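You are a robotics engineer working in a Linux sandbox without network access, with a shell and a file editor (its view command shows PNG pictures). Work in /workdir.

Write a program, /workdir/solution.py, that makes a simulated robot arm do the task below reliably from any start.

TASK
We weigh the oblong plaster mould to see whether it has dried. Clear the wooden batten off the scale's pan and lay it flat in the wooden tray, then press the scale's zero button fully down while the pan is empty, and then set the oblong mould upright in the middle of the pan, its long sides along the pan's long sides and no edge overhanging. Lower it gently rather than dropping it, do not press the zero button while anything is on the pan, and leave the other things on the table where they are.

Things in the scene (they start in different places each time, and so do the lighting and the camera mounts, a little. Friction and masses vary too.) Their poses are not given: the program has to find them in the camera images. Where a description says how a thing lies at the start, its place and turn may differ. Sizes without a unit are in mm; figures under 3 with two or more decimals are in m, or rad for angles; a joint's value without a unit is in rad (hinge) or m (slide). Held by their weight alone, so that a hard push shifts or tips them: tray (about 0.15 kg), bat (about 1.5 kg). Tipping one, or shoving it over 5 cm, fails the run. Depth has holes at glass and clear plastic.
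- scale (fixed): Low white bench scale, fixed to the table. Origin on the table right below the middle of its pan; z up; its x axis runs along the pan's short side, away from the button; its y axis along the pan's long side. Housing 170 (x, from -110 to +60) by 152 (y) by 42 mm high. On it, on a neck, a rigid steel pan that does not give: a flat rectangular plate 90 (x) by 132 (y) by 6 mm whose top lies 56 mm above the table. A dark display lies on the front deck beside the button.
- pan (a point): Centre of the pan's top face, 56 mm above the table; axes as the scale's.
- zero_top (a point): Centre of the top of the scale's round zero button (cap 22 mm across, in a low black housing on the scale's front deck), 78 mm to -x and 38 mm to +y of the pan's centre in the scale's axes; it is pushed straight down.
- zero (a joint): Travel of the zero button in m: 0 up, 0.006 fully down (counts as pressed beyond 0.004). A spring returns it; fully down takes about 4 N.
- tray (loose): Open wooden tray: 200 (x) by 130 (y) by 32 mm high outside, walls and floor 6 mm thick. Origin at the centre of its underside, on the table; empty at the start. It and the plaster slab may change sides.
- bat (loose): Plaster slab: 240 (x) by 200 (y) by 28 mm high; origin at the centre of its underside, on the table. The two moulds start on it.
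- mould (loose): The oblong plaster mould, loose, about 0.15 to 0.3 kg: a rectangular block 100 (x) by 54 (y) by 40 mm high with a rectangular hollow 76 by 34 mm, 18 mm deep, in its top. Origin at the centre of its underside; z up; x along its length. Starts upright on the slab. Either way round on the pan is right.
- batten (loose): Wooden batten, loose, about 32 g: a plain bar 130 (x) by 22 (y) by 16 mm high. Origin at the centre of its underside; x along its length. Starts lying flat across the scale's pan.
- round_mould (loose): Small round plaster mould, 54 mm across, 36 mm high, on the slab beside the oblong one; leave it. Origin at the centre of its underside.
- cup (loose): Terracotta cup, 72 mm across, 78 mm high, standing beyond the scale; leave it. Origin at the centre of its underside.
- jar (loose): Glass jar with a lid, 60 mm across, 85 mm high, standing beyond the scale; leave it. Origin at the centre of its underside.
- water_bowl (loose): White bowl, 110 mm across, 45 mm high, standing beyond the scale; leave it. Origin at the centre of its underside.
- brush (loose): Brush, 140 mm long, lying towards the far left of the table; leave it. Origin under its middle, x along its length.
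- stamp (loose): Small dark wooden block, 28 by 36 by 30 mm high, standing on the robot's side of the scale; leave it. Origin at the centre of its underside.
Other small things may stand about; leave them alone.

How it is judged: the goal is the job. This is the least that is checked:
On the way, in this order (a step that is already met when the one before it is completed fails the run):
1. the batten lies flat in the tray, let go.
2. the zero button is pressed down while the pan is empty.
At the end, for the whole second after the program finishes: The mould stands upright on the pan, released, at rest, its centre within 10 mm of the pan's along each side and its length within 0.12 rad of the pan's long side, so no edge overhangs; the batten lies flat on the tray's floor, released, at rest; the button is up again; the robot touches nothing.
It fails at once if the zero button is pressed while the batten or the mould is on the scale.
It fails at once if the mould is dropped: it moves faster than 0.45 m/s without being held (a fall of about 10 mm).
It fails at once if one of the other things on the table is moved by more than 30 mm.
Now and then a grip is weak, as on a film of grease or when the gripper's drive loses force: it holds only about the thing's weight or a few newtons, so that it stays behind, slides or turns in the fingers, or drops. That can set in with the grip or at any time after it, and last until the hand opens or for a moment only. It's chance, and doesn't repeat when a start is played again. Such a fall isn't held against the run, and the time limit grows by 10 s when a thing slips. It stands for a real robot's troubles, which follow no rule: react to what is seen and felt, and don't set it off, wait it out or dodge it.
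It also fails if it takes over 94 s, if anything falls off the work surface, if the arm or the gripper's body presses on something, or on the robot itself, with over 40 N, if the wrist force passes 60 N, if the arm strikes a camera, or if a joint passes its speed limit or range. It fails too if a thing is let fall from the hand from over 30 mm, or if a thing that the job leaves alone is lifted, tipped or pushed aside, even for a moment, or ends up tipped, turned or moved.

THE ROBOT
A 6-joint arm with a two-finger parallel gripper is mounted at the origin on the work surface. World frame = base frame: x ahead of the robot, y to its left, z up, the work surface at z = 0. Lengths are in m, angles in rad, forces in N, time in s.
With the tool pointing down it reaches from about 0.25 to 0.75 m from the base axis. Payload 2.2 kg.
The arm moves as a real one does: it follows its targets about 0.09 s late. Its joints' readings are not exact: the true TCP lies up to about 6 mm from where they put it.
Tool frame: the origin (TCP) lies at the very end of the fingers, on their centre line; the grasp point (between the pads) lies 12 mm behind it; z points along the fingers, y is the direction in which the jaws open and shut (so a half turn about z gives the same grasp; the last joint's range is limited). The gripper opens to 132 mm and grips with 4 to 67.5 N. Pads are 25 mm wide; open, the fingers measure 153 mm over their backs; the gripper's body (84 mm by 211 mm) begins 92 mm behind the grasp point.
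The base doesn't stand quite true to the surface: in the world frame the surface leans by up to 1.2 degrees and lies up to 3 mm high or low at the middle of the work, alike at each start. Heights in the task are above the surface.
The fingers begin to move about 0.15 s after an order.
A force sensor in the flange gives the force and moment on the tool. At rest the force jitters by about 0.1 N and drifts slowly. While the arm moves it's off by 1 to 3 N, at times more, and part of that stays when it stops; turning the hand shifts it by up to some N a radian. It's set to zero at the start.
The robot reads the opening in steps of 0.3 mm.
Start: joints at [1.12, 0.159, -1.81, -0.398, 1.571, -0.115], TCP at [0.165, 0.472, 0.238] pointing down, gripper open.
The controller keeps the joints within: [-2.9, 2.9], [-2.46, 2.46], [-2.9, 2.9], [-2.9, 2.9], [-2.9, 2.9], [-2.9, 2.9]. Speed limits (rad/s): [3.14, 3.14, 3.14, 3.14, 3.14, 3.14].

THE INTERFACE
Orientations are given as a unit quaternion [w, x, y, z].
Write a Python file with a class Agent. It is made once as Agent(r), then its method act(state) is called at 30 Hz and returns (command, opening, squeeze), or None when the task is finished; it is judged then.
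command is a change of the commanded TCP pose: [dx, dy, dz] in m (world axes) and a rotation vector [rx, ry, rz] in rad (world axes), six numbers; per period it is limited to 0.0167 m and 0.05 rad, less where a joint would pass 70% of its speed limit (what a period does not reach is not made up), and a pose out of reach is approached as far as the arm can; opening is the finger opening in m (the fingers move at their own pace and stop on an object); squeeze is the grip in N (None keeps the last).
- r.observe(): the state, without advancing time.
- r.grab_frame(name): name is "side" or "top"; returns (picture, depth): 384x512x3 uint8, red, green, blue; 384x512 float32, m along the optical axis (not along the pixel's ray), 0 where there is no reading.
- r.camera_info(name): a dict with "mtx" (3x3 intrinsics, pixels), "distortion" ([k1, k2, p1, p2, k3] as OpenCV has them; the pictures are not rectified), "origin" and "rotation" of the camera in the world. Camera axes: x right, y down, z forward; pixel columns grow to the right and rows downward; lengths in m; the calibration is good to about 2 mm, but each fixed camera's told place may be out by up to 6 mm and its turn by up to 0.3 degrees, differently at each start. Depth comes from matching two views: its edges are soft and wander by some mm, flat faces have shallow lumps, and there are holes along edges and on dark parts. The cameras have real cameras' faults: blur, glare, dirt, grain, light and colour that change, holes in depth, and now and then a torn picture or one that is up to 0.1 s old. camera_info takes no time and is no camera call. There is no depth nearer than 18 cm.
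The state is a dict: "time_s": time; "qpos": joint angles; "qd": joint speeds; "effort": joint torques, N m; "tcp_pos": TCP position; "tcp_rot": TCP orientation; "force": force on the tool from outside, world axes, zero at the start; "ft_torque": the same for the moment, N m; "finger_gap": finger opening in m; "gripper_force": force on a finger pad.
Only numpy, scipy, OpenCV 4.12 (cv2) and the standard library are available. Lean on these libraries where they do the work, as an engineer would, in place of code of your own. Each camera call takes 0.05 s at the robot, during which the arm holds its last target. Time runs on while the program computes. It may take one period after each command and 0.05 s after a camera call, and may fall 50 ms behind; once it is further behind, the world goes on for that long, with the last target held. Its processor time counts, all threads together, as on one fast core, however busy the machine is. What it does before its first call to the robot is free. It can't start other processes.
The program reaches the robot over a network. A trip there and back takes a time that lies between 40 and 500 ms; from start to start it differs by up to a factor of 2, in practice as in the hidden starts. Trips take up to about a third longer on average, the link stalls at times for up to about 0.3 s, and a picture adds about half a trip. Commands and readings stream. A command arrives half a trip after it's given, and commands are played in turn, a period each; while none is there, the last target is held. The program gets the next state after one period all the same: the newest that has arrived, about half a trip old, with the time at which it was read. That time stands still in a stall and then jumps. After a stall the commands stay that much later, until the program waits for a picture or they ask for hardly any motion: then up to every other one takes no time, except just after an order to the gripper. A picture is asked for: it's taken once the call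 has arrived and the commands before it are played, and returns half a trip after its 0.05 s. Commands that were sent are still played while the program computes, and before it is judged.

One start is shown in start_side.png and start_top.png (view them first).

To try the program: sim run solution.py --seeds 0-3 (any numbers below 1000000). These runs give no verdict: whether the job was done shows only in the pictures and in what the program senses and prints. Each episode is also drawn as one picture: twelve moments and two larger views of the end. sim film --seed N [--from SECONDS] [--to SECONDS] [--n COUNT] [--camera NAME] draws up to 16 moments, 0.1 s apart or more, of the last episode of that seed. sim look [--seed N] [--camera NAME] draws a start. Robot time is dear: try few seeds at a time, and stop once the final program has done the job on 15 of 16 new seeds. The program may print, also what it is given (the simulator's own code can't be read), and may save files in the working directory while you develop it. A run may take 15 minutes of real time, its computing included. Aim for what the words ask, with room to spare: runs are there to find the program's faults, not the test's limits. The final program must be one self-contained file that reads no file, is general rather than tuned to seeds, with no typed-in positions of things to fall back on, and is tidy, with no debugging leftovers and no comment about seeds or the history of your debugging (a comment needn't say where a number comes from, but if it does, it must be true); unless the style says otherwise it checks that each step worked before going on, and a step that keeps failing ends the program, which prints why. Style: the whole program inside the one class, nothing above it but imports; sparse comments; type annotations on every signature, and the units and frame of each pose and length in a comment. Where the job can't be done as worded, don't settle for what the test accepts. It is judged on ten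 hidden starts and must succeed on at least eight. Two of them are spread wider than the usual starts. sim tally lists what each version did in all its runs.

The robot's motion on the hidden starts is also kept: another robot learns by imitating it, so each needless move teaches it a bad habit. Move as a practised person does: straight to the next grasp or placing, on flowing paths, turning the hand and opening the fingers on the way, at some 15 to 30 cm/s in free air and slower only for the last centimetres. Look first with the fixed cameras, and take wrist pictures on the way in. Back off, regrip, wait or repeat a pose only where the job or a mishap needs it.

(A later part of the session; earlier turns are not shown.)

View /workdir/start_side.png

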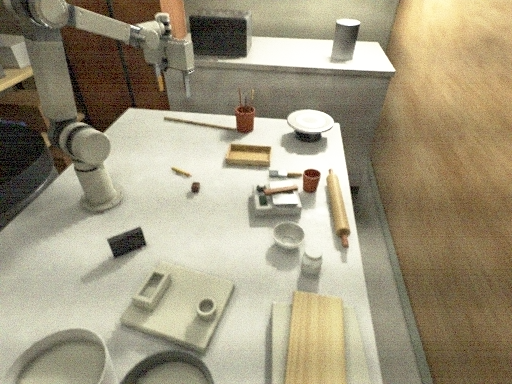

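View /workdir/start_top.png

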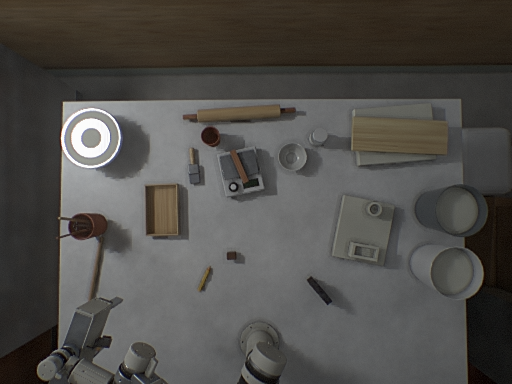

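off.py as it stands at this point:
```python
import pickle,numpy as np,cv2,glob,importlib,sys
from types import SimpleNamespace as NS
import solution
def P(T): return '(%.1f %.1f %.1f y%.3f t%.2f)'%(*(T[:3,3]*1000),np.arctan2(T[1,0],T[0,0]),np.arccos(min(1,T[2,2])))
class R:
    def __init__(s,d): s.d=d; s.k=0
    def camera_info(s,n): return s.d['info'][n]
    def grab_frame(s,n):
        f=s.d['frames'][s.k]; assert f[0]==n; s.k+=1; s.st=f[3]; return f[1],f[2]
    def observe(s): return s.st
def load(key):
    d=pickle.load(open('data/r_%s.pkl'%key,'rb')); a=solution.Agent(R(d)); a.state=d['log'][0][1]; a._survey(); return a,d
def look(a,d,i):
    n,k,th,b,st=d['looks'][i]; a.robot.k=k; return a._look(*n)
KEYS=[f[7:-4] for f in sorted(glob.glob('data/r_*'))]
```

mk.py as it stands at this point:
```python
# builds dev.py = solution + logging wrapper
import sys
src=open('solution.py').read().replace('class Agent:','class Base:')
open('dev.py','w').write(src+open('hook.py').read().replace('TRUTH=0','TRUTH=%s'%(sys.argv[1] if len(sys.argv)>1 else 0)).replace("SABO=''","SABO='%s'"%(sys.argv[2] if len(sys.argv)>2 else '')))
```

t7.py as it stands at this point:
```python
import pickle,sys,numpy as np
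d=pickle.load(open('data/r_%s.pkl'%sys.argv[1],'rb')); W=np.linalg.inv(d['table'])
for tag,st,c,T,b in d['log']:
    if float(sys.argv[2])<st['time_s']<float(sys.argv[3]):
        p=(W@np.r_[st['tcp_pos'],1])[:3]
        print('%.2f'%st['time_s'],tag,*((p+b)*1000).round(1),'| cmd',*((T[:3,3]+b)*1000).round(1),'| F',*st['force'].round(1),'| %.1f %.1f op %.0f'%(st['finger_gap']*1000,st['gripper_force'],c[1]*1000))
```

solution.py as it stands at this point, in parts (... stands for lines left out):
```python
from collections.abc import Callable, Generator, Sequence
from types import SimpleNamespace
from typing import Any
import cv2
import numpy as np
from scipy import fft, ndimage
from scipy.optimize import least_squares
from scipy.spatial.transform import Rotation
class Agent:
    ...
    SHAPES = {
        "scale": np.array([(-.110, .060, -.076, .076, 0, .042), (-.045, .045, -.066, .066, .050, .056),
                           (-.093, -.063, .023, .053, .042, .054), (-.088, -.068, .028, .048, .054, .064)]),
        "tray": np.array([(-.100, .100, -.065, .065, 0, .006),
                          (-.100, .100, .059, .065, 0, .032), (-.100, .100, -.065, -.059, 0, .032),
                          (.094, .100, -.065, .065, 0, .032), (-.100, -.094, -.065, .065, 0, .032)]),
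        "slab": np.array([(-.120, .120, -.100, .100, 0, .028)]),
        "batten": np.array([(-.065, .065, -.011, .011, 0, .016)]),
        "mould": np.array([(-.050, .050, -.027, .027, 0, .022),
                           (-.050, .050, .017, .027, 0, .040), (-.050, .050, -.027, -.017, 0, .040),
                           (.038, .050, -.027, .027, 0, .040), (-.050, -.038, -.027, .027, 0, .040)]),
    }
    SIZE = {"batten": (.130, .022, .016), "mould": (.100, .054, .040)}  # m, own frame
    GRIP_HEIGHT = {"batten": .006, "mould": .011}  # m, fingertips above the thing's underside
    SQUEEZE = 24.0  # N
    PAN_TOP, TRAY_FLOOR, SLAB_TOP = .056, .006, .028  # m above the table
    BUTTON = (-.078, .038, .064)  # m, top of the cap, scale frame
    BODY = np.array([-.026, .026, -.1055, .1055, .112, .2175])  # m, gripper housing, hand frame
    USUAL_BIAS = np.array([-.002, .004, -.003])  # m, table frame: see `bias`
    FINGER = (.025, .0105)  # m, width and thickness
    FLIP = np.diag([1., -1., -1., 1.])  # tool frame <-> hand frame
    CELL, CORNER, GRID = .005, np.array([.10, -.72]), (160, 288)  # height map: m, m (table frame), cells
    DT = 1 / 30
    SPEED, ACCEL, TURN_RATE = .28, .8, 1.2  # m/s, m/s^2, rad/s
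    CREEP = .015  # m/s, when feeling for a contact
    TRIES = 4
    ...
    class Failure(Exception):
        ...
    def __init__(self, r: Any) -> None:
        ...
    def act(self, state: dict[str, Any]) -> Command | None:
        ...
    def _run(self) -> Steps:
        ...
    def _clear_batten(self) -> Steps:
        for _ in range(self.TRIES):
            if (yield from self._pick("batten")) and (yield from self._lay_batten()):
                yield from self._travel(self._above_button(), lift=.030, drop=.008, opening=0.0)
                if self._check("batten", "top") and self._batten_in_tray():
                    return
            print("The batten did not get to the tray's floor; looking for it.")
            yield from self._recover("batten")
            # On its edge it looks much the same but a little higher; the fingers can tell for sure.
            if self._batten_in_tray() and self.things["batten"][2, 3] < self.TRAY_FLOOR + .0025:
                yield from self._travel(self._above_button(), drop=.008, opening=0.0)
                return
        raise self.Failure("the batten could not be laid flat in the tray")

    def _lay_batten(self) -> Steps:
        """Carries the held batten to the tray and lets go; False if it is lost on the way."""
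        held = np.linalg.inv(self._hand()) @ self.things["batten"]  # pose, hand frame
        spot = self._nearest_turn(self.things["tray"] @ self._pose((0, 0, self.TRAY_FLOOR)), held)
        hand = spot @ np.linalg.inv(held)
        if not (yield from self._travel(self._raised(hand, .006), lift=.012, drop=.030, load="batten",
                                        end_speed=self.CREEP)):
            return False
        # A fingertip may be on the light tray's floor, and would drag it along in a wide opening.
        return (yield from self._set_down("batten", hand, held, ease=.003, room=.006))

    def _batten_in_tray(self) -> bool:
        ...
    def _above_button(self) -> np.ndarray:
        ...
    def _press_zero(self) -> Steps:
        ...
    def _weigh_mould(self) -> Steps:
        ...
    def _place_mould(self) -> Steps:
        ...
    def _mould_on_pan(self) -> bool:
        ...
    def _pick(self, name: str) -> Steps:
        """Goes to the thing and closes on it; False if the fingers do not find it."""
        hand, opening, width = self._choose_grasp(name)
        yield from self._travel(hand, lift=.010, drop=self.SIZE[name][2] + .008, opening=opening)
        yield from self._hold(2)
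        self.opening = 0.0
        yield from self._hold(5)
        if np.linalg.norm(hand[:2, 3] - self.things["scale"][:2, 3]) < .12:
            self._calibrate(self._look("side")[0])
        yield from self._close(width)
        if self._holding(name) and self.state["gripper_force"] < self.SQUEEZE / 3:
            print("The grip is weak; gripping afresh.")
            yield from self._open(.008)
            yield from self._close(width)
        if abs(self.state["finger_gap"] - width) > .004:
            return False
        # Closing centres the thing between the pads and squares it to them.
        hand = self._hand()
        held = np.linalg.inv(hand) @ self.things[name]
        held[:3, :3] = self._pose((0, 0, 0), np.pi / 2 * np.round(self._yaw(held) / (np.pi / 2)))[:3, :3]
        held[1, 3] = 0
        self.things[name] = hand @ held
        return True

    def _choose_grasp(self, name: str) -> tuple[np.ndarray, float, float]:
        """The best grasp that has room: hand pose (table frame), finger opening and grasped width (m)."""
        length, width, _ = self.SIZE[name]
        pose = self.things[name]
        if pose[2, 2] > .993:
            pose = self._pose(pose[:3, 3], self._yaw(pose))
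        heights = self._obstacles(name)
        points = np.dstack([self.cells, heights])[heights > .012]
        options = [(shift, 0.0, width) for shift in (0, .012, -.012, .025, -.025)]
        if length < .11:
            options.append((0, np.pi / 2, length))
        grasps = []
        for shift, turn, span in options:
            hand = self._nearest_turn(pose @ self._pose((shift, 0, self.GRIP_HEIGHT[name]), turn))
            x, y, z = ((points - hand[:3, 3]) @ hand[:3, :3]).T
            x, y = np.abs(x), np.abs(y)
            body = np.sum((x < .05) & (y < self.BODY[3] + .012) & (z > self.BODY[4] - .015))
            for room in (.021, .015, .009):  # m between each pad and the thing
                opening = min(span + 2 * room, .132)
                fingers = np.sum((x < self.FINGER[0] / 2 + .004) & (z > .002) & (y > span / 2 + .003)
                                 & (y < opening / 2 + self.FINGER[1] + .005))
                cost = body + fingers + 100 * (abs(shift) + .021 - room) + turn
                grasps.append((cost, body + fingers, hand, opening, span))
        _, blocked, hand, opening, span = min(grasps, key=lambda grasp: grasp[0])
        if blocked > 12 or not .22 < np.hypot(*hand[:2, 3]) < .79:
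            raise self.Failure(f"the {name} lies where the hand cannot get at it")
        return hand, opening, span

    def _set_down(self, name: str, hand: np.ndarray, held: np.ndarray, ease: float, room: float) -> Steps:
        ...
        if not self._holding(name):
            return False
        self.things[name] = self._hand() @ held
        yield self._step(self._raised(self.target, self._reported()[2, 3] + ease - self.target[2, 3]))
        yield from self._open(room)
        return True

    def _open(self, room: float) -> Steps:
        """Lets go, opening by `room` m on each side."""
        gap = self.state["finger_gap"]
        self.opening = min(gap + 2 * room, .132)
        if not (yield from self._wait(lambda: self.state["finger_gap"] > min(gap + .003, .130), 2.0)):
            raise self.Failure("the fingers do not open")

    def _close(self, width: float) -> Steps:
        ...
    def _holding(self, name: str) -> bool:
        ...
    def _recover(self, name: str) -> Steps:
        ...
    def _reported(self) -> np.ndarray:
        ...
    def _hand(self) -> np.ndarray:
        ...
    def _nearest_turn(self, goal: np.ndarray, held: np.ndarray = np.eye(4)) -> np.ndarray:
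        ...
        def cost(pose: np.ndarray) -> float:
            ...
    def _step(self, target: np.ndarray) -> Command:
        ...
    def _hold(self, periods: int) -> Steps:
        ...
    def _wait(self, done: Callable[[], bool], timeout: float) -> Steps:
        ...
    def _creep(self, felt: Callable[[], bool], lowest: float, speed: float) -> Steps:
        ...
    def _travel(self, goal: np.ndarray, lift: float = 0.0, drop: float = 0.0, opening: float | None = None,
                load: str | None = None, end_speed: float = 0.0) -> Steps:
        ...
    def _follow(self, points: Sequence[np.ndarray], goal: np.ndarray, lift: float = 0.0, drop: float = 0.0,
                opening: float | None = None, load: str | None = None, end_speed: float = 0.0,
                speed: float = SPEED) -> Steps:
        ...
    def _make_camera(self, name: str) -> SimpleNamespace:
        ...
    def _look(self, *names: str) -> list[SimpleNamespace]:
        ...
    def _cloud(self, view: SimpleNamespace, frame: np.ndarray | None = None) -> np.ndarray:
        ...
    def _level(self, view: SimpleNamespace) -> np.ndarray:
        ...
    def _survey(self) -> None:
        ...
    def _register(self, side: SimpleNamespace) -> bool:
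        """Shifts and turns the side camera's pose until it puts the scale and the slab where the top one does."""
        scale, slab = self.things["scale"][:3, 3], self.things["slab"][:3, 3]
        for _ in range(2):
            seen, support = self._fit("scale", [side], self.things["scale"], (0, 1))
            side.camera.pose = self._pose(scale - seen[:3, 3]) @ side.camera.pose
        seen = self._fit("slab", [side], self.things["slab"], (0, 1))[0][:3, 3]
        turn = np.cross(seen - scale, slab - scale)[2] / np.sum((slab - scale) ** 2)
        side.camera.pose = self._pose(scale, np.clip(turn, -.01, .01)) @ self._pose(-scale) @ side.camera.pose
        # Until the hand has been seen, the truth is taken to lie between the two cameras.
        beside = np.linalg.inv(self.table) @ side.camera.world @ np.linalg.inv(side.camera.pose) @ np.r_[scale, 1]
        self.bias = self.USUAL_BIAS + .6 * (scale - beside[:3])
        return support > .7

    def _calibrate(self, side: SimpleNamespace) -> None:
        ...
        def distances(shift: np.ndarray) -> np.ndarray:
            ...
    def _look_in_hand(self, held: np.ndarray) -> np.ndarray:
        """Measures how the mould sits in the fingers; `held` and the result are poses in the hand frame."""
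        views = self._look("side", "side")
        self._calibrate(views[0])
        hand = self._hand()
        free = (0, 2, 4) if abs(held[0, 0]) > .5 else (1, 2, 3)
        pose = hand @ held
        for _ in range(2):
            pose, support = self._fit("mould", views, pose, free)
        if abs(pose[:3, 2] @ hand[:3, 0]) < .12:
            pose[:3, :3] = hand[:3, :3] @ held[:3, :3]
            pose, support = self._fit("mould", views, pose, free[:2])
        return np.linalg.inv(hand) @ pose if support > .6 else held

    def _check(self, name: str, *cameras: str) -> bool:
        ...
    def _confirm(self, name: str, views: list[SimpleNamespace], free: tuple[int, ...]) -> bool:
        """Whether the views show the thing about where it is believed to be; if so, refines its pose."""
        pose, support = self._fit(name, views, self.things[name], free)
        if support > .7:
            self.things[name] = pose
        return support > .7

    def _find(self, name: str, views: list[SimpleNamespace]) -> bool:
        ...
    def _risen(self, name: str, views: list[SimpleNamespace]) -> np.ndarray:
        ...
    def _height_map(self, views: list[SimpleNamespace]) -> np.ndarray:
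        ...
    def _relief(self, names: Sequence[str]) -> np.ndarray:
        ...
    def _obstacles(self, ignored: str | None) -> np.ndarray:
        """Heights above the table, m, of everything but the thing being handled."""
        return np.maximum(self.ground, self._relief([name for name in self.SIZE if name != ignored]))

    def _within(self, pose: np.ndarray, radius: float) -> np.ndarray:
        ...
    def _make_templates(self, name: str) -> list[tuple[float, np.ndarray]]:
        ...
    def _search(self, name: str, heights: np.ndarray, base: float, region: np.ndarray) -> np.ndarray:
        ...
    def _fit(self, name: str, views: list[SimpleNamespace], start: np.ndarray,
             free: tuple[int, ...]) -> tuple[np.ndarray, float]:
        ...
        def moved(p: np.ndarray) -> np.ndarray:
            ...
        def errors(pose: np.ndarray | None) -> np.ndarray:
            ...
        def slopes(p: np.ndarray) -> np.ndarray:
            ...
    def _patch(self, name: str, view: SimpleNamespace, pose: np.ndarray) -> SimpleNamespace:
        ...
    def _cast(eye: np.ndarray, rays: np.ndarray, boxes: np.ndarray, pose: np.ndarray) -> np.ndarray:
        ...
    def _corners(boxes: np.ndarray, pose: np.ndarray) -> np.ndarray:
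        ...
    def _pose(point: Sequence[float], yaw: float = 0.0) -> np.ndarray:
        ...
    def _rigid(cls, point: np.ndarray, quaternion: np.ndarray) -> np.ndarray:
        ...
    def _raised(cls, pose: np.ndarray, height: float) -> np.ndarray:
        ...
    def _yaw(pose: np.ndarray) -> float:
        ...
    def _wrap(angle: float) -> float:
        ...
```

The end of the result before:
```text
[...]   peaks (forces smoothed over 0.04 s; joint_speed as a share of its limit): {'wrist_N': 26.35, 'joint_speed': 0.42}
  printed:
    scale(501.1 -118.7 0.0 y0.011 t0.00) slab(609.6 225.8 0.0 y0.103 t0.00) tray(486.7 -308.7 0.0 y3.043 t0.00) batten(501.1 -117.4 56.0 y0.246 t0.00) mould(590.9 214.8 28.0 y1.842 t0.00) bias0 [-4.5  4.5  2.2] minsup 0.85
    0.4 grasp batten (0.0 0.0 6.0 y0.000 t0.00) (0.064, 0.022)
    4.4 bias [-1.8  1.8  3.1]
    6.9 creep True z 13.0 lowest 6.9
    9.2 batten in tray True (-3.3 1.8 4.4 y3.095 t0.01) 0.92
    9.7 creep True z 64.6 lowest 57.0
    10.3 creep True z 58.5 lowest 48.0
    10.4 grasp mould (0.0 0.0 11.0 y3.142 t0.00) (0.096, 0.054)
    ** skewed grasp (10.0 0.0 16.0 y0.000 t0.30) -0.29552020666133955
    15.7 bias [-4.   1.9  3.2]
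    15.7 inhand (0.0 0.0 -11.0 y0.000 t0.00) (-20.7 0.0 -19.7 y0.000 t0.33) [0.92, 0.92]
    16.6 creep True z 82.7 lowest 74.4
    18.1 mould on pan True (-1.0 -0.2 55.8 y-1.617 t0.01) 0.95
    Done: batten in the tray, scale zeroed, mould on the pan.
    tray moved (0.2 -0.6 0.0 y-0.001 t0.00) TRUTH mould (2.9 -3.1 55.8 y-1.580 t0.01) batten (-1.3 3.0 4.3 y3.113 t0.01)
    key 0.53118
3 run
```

```bash
cd /workdir; python3 - <<'E'
s=open('solution.py').read()
def rep(a,b):
    global s
    assert s.count(a)==1,a
    s=s.replace(a,b)
rep('''            # On its edge it looks much the same but a little higher; the fingers can tell for sure.
            if self._batten_in_tray() and self.things["batten"][2, 3] < self.TRAY_FLOOR + .0025:
''','''            if self._batten_in_tray():
''')
rep('''        spot = self._nearest_turn(self.things["tray"] @ self._pose((0, 0, self.TRAY_FLOOR)), held)
        hand = spot @ np.linalg.inv(held)
''','''        heights = self._obstacles("batten")
        hands = [self._nearest_turn(self.things["tray"] @ self._pose((0, aside, self.TRAY_FLOOR)), held)
                 @ np.linalg.inv(held) for aside in (0, .01, -.01, .02, -.02)]
        hand = min(hands, key=lambda pose: self._crowding(heights, pose, self.SIZE["batten"][1], .006))
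''')
rep('''        hand, opening, width = self._choose_grasp(name)
        yield from self._travel(hand, lift=.010, drop=self.SIZE[name][2] + .008, opening=opening)
        yield from self._hold(2)
''','''        hand, width, room, tight = self._choose_grasp(name)
        opening = min(width + 2 * room, .132)
        if tight:
            yield from self._travel(self._raised(hand, .045), lift=.010, drop=.010, opening=opening, end_speed=.020)
            rest = self.state["force"][2]
            yield from self._creep(lambda: self.state["force"][2] > rest + 5, hand[2, 3] + .004, .020)
            if self._hand()[2, 3] > hand[2, 3] + .007:
                return False
        else:
            yield from self._travel(hand, lift=.010, drop=self.SIZE[name][2] + .008, opening=opening)
        yield from self._hold(2)
''')
a=s.index('    def _choose_grasp('); b=s.index('    def _open(')
s=s[:a]+'''    def _choose_grasp(self, name: str) -> tuple[np.ndarray, float, float, bool]:
        """Hand pose (table frame), grasped width, room beside each pad (m), and whether it is a tight fit."""
        length, width, _ = self.SIZE[name]
        pose = self.things[name]
        if pose[2, 2] > .993:
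            pose = self._pose(pose[:3, 3], self._yaw(pose))
        heights = self._obstacles(name)
        options = [(shift * length, 0.0, width) for shift in (0, .12, -.12, .25, -.25)]
        if length < .11:
            options.append((0, np.pi / 2, length))
        grasps = []
        for shift, turn, span in options:
            hand = self._nearest_turn(pose @ self._pose((shift, 0, self.GRIP_HEIGHT[name]), turn))
            for room in (.021, .015, .010, .006):
                blocked = self._crowding(heights, hand, span, room)
                grasps.append((blocked + 50 * (abs(shift) - room) + turn, blocked, hand, span, room))
                if not blocked:
                    break
        _, blocked, hand, span, room = min(grasps, key=lambda grasp: grasp[0])
        if not .22 < np.hypot(*hand[:2, 3]) < .79:
            raise self.Failure(f"the {name} lies out of reach")
        return hand, span, room, blocked > 0 or room < .012

    def _crowding(self, heights: np.ndarray, hand: np.ndarray, width: float, room: float) -> int:
        """How many cells are in the way of the hand (table frame), open by `room` around `width` (m)."""
        near = self._within(hand, .16) & (heights > .012)
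        x, y, z = ((np.c_[self.cells[near], heights[near]] - hand[:3, 3]) @ hand[:3, :3]).T  # m, hand frame
        x, y = np.abs(x), np.abs(y)
        fingers = (x < self.FINGER[0] / 2 + .005) & (y < width / 2 + room + self.FINGER[1] + .007) & (z > .001)
        body = ((x < .040) & (y < self.BODY[3] + .012) | (x < .080) & (y < .030)) & (z > self.BODY[4] - .020)
        return int(np.sum(fingers & (y > width / 2 + .003) | body))

    def _set_down(self, name: str, hand: np.ndarray, held: np.ndarray, ease: float, room: float) -> Steps:
        """Feels down to about `hand` (table frame), takes the load off by `ease` m and opens by `room` m a side.

        `held` is the thing's pose in the hand frame. False if the thing is lost first.
        """
        rest = self.state["force"][2]

        def landed() -> bool:
            early = self._hand()[2, 3] > hand[2, 3] + .003
            return self.state["force"][2] > rest + (8 if early else 4.5) or not self._holding(name)

        felt, _ = yield from self._creep(landed, (hand @ held)[2, 3] - .008, self.CREEP)
        if not self._holding(name):
            return False
        if not felt:
            raise self.Failure(f"no surface is felt under the {name}")
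        self.things[name] = self._raised(hand @ held, 0.0)
        yield self._step(self._raised(self.target, self._reported()[2, 3] + ease - self.target[2, 3]))
        yield from self._open(room)
        return True

'''.replace('self._raised(hand @ held, 0.0)','hand @ held')+s[b:]
rep('self._relief([name for name in self.SIZE if name != ignored])','self._relief([name for name in self.things if name != ignored])')
rep('''        return support > .7

    def _calibrate''','''        return support > .6

    def _calibrate''')
open('solution.py','w').write(s)
E
cat > t11.py <<'E'
from off import *
import time
bad=[];n=0
for key in KEYS:
    d=pickle.load(open('data/r_%s.pkl'%key,'rb'))
    for cam,cols in(('top',np.s_[380:470]),('side',np.s_[330:420])):
        fr=[(i,f) for i,f in enumerate(d['frames']) if f[0]==cam]
        Z=np.array([f[2][:,cols] for i,f in fr]); M=np.median(Z,0); G=np.array([cv2.GaussianBlur(f[1].mean(2),(0,0),1.5)[:,cols] for i,f in fr]); G/=G.mean((1,2),keepdims=True); GM=np.median(G,0)
        for (i,f),z,g in zip(fr,Z,G):
            e=((abs(z-M)>.02)&(z>0)&(M>0))[100:].mean(); c=abs(g-GM).mean(); n+=1; bad.append((round(float(e),3),round(float(c),3),key,i,cam))
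print(n); print(sorted(bad)[-6:]); print(sorted(bad,key=lambda b:b[1])[-6:]); print(np.median([b[0] for b in bad]))
a,d=load(KEYS[0]); t=time.process_time(); a._choose_grasp('mould'); print(time.process_time()-t)
E
python3 t11.py
```

```text
319
[(0.079, 0.013, '0.50622', 10, 'side'), (0.082, 0.016, '0.50622', 12, 'side'), (0.083, 0.008, '0.50622', 2, 'side'), (0.083, 0.015, '0.50622', 14, 'side'), (0.132, 0.13, '0.50579', 5, 'top'), (0.139, 0.09, '0.50579', 6, 'top')]
[(0.132, 0.13, '0.50579', 5, 'top'), (0.052, 0.137, '0.50579', 10, 'side'), (0.005, 0.139, '0.50579', 9, 'top'), (0.003, 0.18, '0.53118', 0, 'top'), (0.004, 0.194, '0.53118', 1, 'top'), (0.003, 0.196, '0.53118', 8, 'top')]
0.006
0.004933773999999946
```

```bash
cd /workdir; python3 mk.py 1 bm; sim run dev.py --seeds 16,21-25 | grep -v -e drawn -e 'scale(' -e ' bias ' -e 'creep True' -e printed
```

```text
seed 16: ran (28.84 s, 0.65 s of it while the program computed)
  peaks (forces smoothed over 0.04 s; joint_speed as a share of its limit): {'wrist_N': 24.58, 'joint_speed': 0.29}
    0.6 grasp batten (-0.0 0.0 6.0 y3.142 t0.00) (0.022, 0.021, False)
    5.5 ** let go batten (563.7 222.1 104.3 y-0.016 t0.00)
    5.71 !! grip force fell 0.0 0.022704
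    The batten did not get to the tray's floor; looking for it.
    7.9 find batten (557.8 292.6 9.1 y0.132 t0.03) [0.93, 0.93, 0.92, 0.77, 0.0, 0.0, 0.84, 0.92]
    7.9 batten in tray True (0.3 33.4 9.1 y0.024 t0.03) 0.92
    10.8 grasp mould (0.0 0.0 11.0 y3.142 t0.00) (0.054, 0.021, False)
    15.7 ** let go mould (526.2 -178.0 121.6 y-1.444 t0.00)
    15.96 !! grip force fell 0.0 0.054953999999999996
    The mould is not where it should be; looking for it.
    17.9 find mould (546.2 -97.8 -1.0 y-1.569 t0.03) [0.95, 0.96, 0.82, 0.76, 0.87, 0.86, 0.82, 0.82]
    17.9 mould on pan False (-9.6 -153.5 -1.0 y-1.458 t0.03) 0.82
    17.9 grasp mould (0.2 0.2 11.0 y-0.000 t0.03) (0.054, 0.021, False)
    22.4 inhand (-1.3 0.0 -11.9 y0.000 t0.00) (-2.5 0.0 -13.0 y0.000 t0.00) [0.88, 0.87]
    25.0 mould on pan True (2.1 -2.4 53.5 y-1.557 t0.03) 0.93
    Done: batten in the tray, scale zeroed, mould on the pan.
    tray moved (0.6 -1.3 0.0 y0.004 t0.00) TRUTH mould (0.2 -2.1 53.5 y-1.596 t0.03) batten (-0.7 29.3 9.1 y-0.003 t0.03)
    key 0.50969
seed 21: ran (35.83 s, 0.68 s of it while the program computed)
  peaks (forces smoothed over 0.04 s; joint_speed as a share of its limit): {'wrist_N': 18.76, 'joint_speed': 0.41}
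    0.5 grasp batten (-0.0 0.0 6.0 y0.000 t0.00) (0.022, 0.021, False)
    5.5 ** let go batten (663.6 -8.5 110.7 y2.348 t0.00)
    5.72 !! grip force fell 0.0 0.023219999999999998
    The batten did not get to the tray's floor; looking for it.
    7.7 find batten (605.5 -55.2 27.8 y1.779 t0.40) [0.93, 0.95, 0.88, 0.95, 0.0, 0.0, 0.82, 0.84]
    7.7 batten in tray False (202.3 351.1 27.8 y1.685 t0.40) 0.84
    7.7 grasp batten (-0.0 -0.0 6.0 y-0.000 t0.00) (0.022, 0.021, False)
    16.8 batten in tray True (1.4 6.5 4.4 y0.030 t0.02) 0.94
    18.0 grasp mould (-0.0 0.0 11.0 y0.000 t0.00) (0.054, 0.021, False)
    22.4 ** let go mould (616.4 191.8 127.6 y1.334 t0.00)
    22.62 !! grip force fell 0.0 0.05547
    The mould is not where it should be; looking for it.
    24.7 find mould (666.6 181.2 28.8 y1.520 t0.60) [0.94, 0.95, 0.59, 0.69, 0.83, 0.84, 0.59, 0.64]
    24.7 mould on pan False (-66.2 101.7 28.8 y1.789 t0.60) 0.64
    24.7 grasp mould (-0.0 0.0 11.0 y0.000 t0.00) (0.054, 0.021, False)
    29.2 inhand (0.2 0.0 -11.9 y-0.000 t0.00) (-0.3 0.0 -11.0 y-0.000 t0.00) [0.93, 0.93]
    31.6 mould on pan True (0.3 1.2 56.8 y1.576 t0.02) 0.94
    Done: batten in the tray, scale zeroed, mould on the pan.
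    tray moved (-1.5 0.9 0.0 y-0.016 t0.00) TRUTH mould (1.1 0.1 56.8 y1.567 t0.02) batten (5.7 5.0 4.5 y0.045 t0.02)
    key 0.53055
seed 22: ran (32.42 s, 1.34 s of it while the program computed)
  peaks (forces smoothed over 0.04 s; joint_speed as a share of its limit): {'wrist_N': 19.01, 'joint_speed': 0.52}
    0.4 grasp batten (0.0 0.0 6.0 y-0.000 t0.00) (0.022, 0.021, False)
    5.9 ** let go batten (578.6 -127.8 113.9 y0.106 t0.00)
    6.31 !! grip force fell 0.05432316951750167 0.021671999999999997
    The batten did not get to the tray's floor; looking for it.
    8.7 find batten (514.4 -315.9 5.4 y-0.120 t0.08) [0.92, 0.92, 0.84, 0.93, 0.0, 0.0, 0.92, 0.94]
    8.7 batten in tray False (-25.7 -76.3 5.4 y-3.025 t0.08) 0.94
    8.7 grasp batten (-32.9 0.0 3.2 y0.000 t0.08) (0.022, 0.021, True)
    12.4 creep False z 14.6 lowest 15.4
    18.3 batten in tray True (-4.7 1.2 8.3 y3.122 t0.01) 0.92
    19.6 grasp mould (0.0 -0.0 11.0 y-0.000 t0.00) (0.054, 0.021, False)
    23.3 ** let go mould (565.9 226.3 123.5 y1.105 t0.00)
    23.46 !! grip force fell 0.0 0.05418
    The mould is not where it should be; looking for it.
    25.4 find mould (700.4 205.1 26.9 y0.790 t1.54) [0.62, 0.65, 0.87, 0.9, 0.73, 0.75, 0.91, 0.93]
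    27.9 find mould (702.1 205.3 26.0 y0.783 t1.59) [0.56, 0.58, 0.85, 0.91, 0.71, 0.75, 0.89, 0.94]
    30.7 find mould (701.6 203.5 27.0 y0.774 t1.60) [0.62, 0.64, 0.84, 0.88, 0.74, 0.77, 0.89, 0.93]
    Giving up: the mould has fallen over
    key 0.50315
seed 23: ran (27.17 s, 1.22 s of it while the program computed)
  peaks (forces smoothed over 0.04 s; joint_speed as a share of its limit): {'wrist_N': 26.47, 'joint_speed': 0.53}
    0.5 grasp batten (0.0 -0.0 6.0 y-0.000 t0.00) (0.022, 0.021, False)
    6.0 ** let go batten (544.0 271.9 95.1 y-0.058 t0.00)
    6.18 !! grip force fell 0.0 0.023219999999999998
    The batten did not get to the tray's floor; looking for it.
    8.7 find batten (544.1 -20.2 56.0 y0.287 t0.00) [0.91, 0.92, 0.91, 0.81, 0.0, 0.0, 0.66, 0.72]
    11.1 find batten (555.0 312.4 5.0 y-0.044 t0.01) [0.0, 0.66, 0.72, 0.84, 0.0, 0.0, 0.88, 0.9]
    11.1 batten in tray True (-2.4 -20.1 5.0 y-3.092 t0.01) 0.9
    14.1 grasp mould (0.0 -0.0 11.0 y3.142 t0.00) (0.054, 0.021, False)
    18.2 ** let go mould (494.8 -146.3 120.3 y-1.272 t0.00)
    18.42 !! grip force fell 0.0 0.05547
    The mould is not where it should be; looking for it.
    20.5 find mould (503.8 -163.6 67.5 y1.464 t3.13) [0.85, 0.87, 0.78, 0.84, 0.92, 0.96, 0.8, 0.89]
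    23.0 find mould (503.7 -163.3 66.7 y1.462 t3.11) [0.83, 0.86, 0.81, 0.84, 0.91, 0.96, 0.82, 0.88]
    25.6 find mould (505.2 -164.1 67.2 y1.442 t3.05) [0.86, 0.88, 0.78, 0.84, 0.93, 0.96, 0.8, 0.87]
    Giving up: the mould has fallen over
    key 0.52158
seed 24: ran (27.49 s, 0.54 s of it while the program computed)
  peaks (forces smoothed over 0.04 s; joint_speed as a share of its limit): {'wrist_N': 24.13, 'joint_speed': 0.33}
    0.7 grasp batten (0.0 0.0 6.0 y3.142 t0.00) (0.022, 0.021, False)
    6.1 ** let go batten (601.3 272.0 60.7 y-0.039 t0.01)
    6.30 !! grip force fell 4.684112593531609 0.022704
    8.9 batten in tray True (-2.6 -0.1 6.0 y3.091 t0.01) 0.95
    10.1 grasp mould (0.0 0.0 11.0 y-0.000 t0.00) (0.054, 0.021, False)
    13.8 ** let go mould (506.7 -144.2 116.4 y0.523 t0.00)
    14.07 !! grip force fell 0.09454059298150241 0.05418
    The mould is not where it should be; looking for it.
    16.1 find mould (544.8 -93.2 24.3 y1.000 t0.26) [0.84, 0.97, 0.7, 0.73, 0.83, 0.88, 0.76, 0.76]
    16.1 mould on pan False (-83.8 -138.0 24.3 y0.987 t0.26) 0.76
    16.1 grasp mould (-0.0 0.0 11.0 y0.000 t0.00) (0.054, 0.021, False)
    20.5 inhand (0.0 0.0 -11.7 y0.000 t0.00) (0.6 -0.0 -10.7 y0.000 t0.00) [0.92, 0.92]
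    23.5 mould on pan True (2.2 -1.3 55.5 y1.557 t0.01) 0.94
    Done: batten in the tray, scale zeroed, mould on the pan.
    tray moved (-0.5 0.0 0.0 y-0.006 t0.00) TRUTH mould (2.3 -1.9 55.5 y1.531 t0.01) batten (-2.0 -0.7 6.0 y3.088 t0.01)
    key 0.52075
seed 25: ran (34.18 s, 0.64 s of it while the program computed)
  peaks (forces smoothed over 0.04 s; joint_speed as a share of its limit): {'wrist_N': 22.97, 'joint_speed': 0.51}
    0.7 grasp batten (0.0 0.0 6.0 y-3.142 t0.00) (0.022, 0.021, False)
    6.0 ** let go batten (590.7 142.9 111.5 y0.001 t0.00)
    6.26 !! grip force fell 0.0 0.022188
    The batten did not get to the tray's floor; looking for it.
    8.4 find batten (562.2 237.5 2.9 y0.075 t0.00) [0.95, 0.95, 0.92, 0.84, 0.0, 0.0, 0.95, 0.95]
    8.4 batten in tray False (5.2 -167.1 2.9 y-0.134 t0.00) 0.95
    8.4 grasp batten (-0.0 0.0 6.0 y0.000 t0.00) (0.022, 0.021, False)
    15.8 batten in tray True (-2.0 -2.1 6.0 y-0.008 t0.01) 0.94
    17.0 grasp mould (0.0 -0.0 11.0 y3.142 t0.00) (0.054, 0.021, False)
    20.9 ** let go mould (465.3 -295.5 110.0 y-0.882 t0.00)
    21.12 !! grip force fell 1.15254036616534 0.05443799999999999
    The mould is not where it should be; looking for it.
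    23.0 find mould (522.3 -168.5 1.4 y-0.985 t0.03) [0.93, 0.96, 0.82, 0.84, 0.89, 0.9, 0.8, 0.8]
    23.0 mould on pan False (-107.7 -133.5 1.4 y-0.890 t0.03) 0.8
    23.0 grasp mould (-0.3 0.1 11.0 y0.000 t0.03) (0.054, 0.021, False)
    27.6 inhand (-1.1 0.0 -11.7 y0.000 t0.00) (-5.3 0.0 -13.3 y0.000 t0.00) [0.84, 0.8]
    30.1 mould on pan True (1.6 -2.8 54.8 y-1.526 t0.06) 0.9
    Done: batten in the tray, scale zeroed, mould on the pan.
    tray moved (0.0 0.2 0.0 y0.005 t0.00) TRUTH mould (1.2 -4.1 54.6 y-1.570 t0.06) batten (-3.3 -3.7 6.0 y-0.001 t0.01)
    key 0.50636
6 run
```

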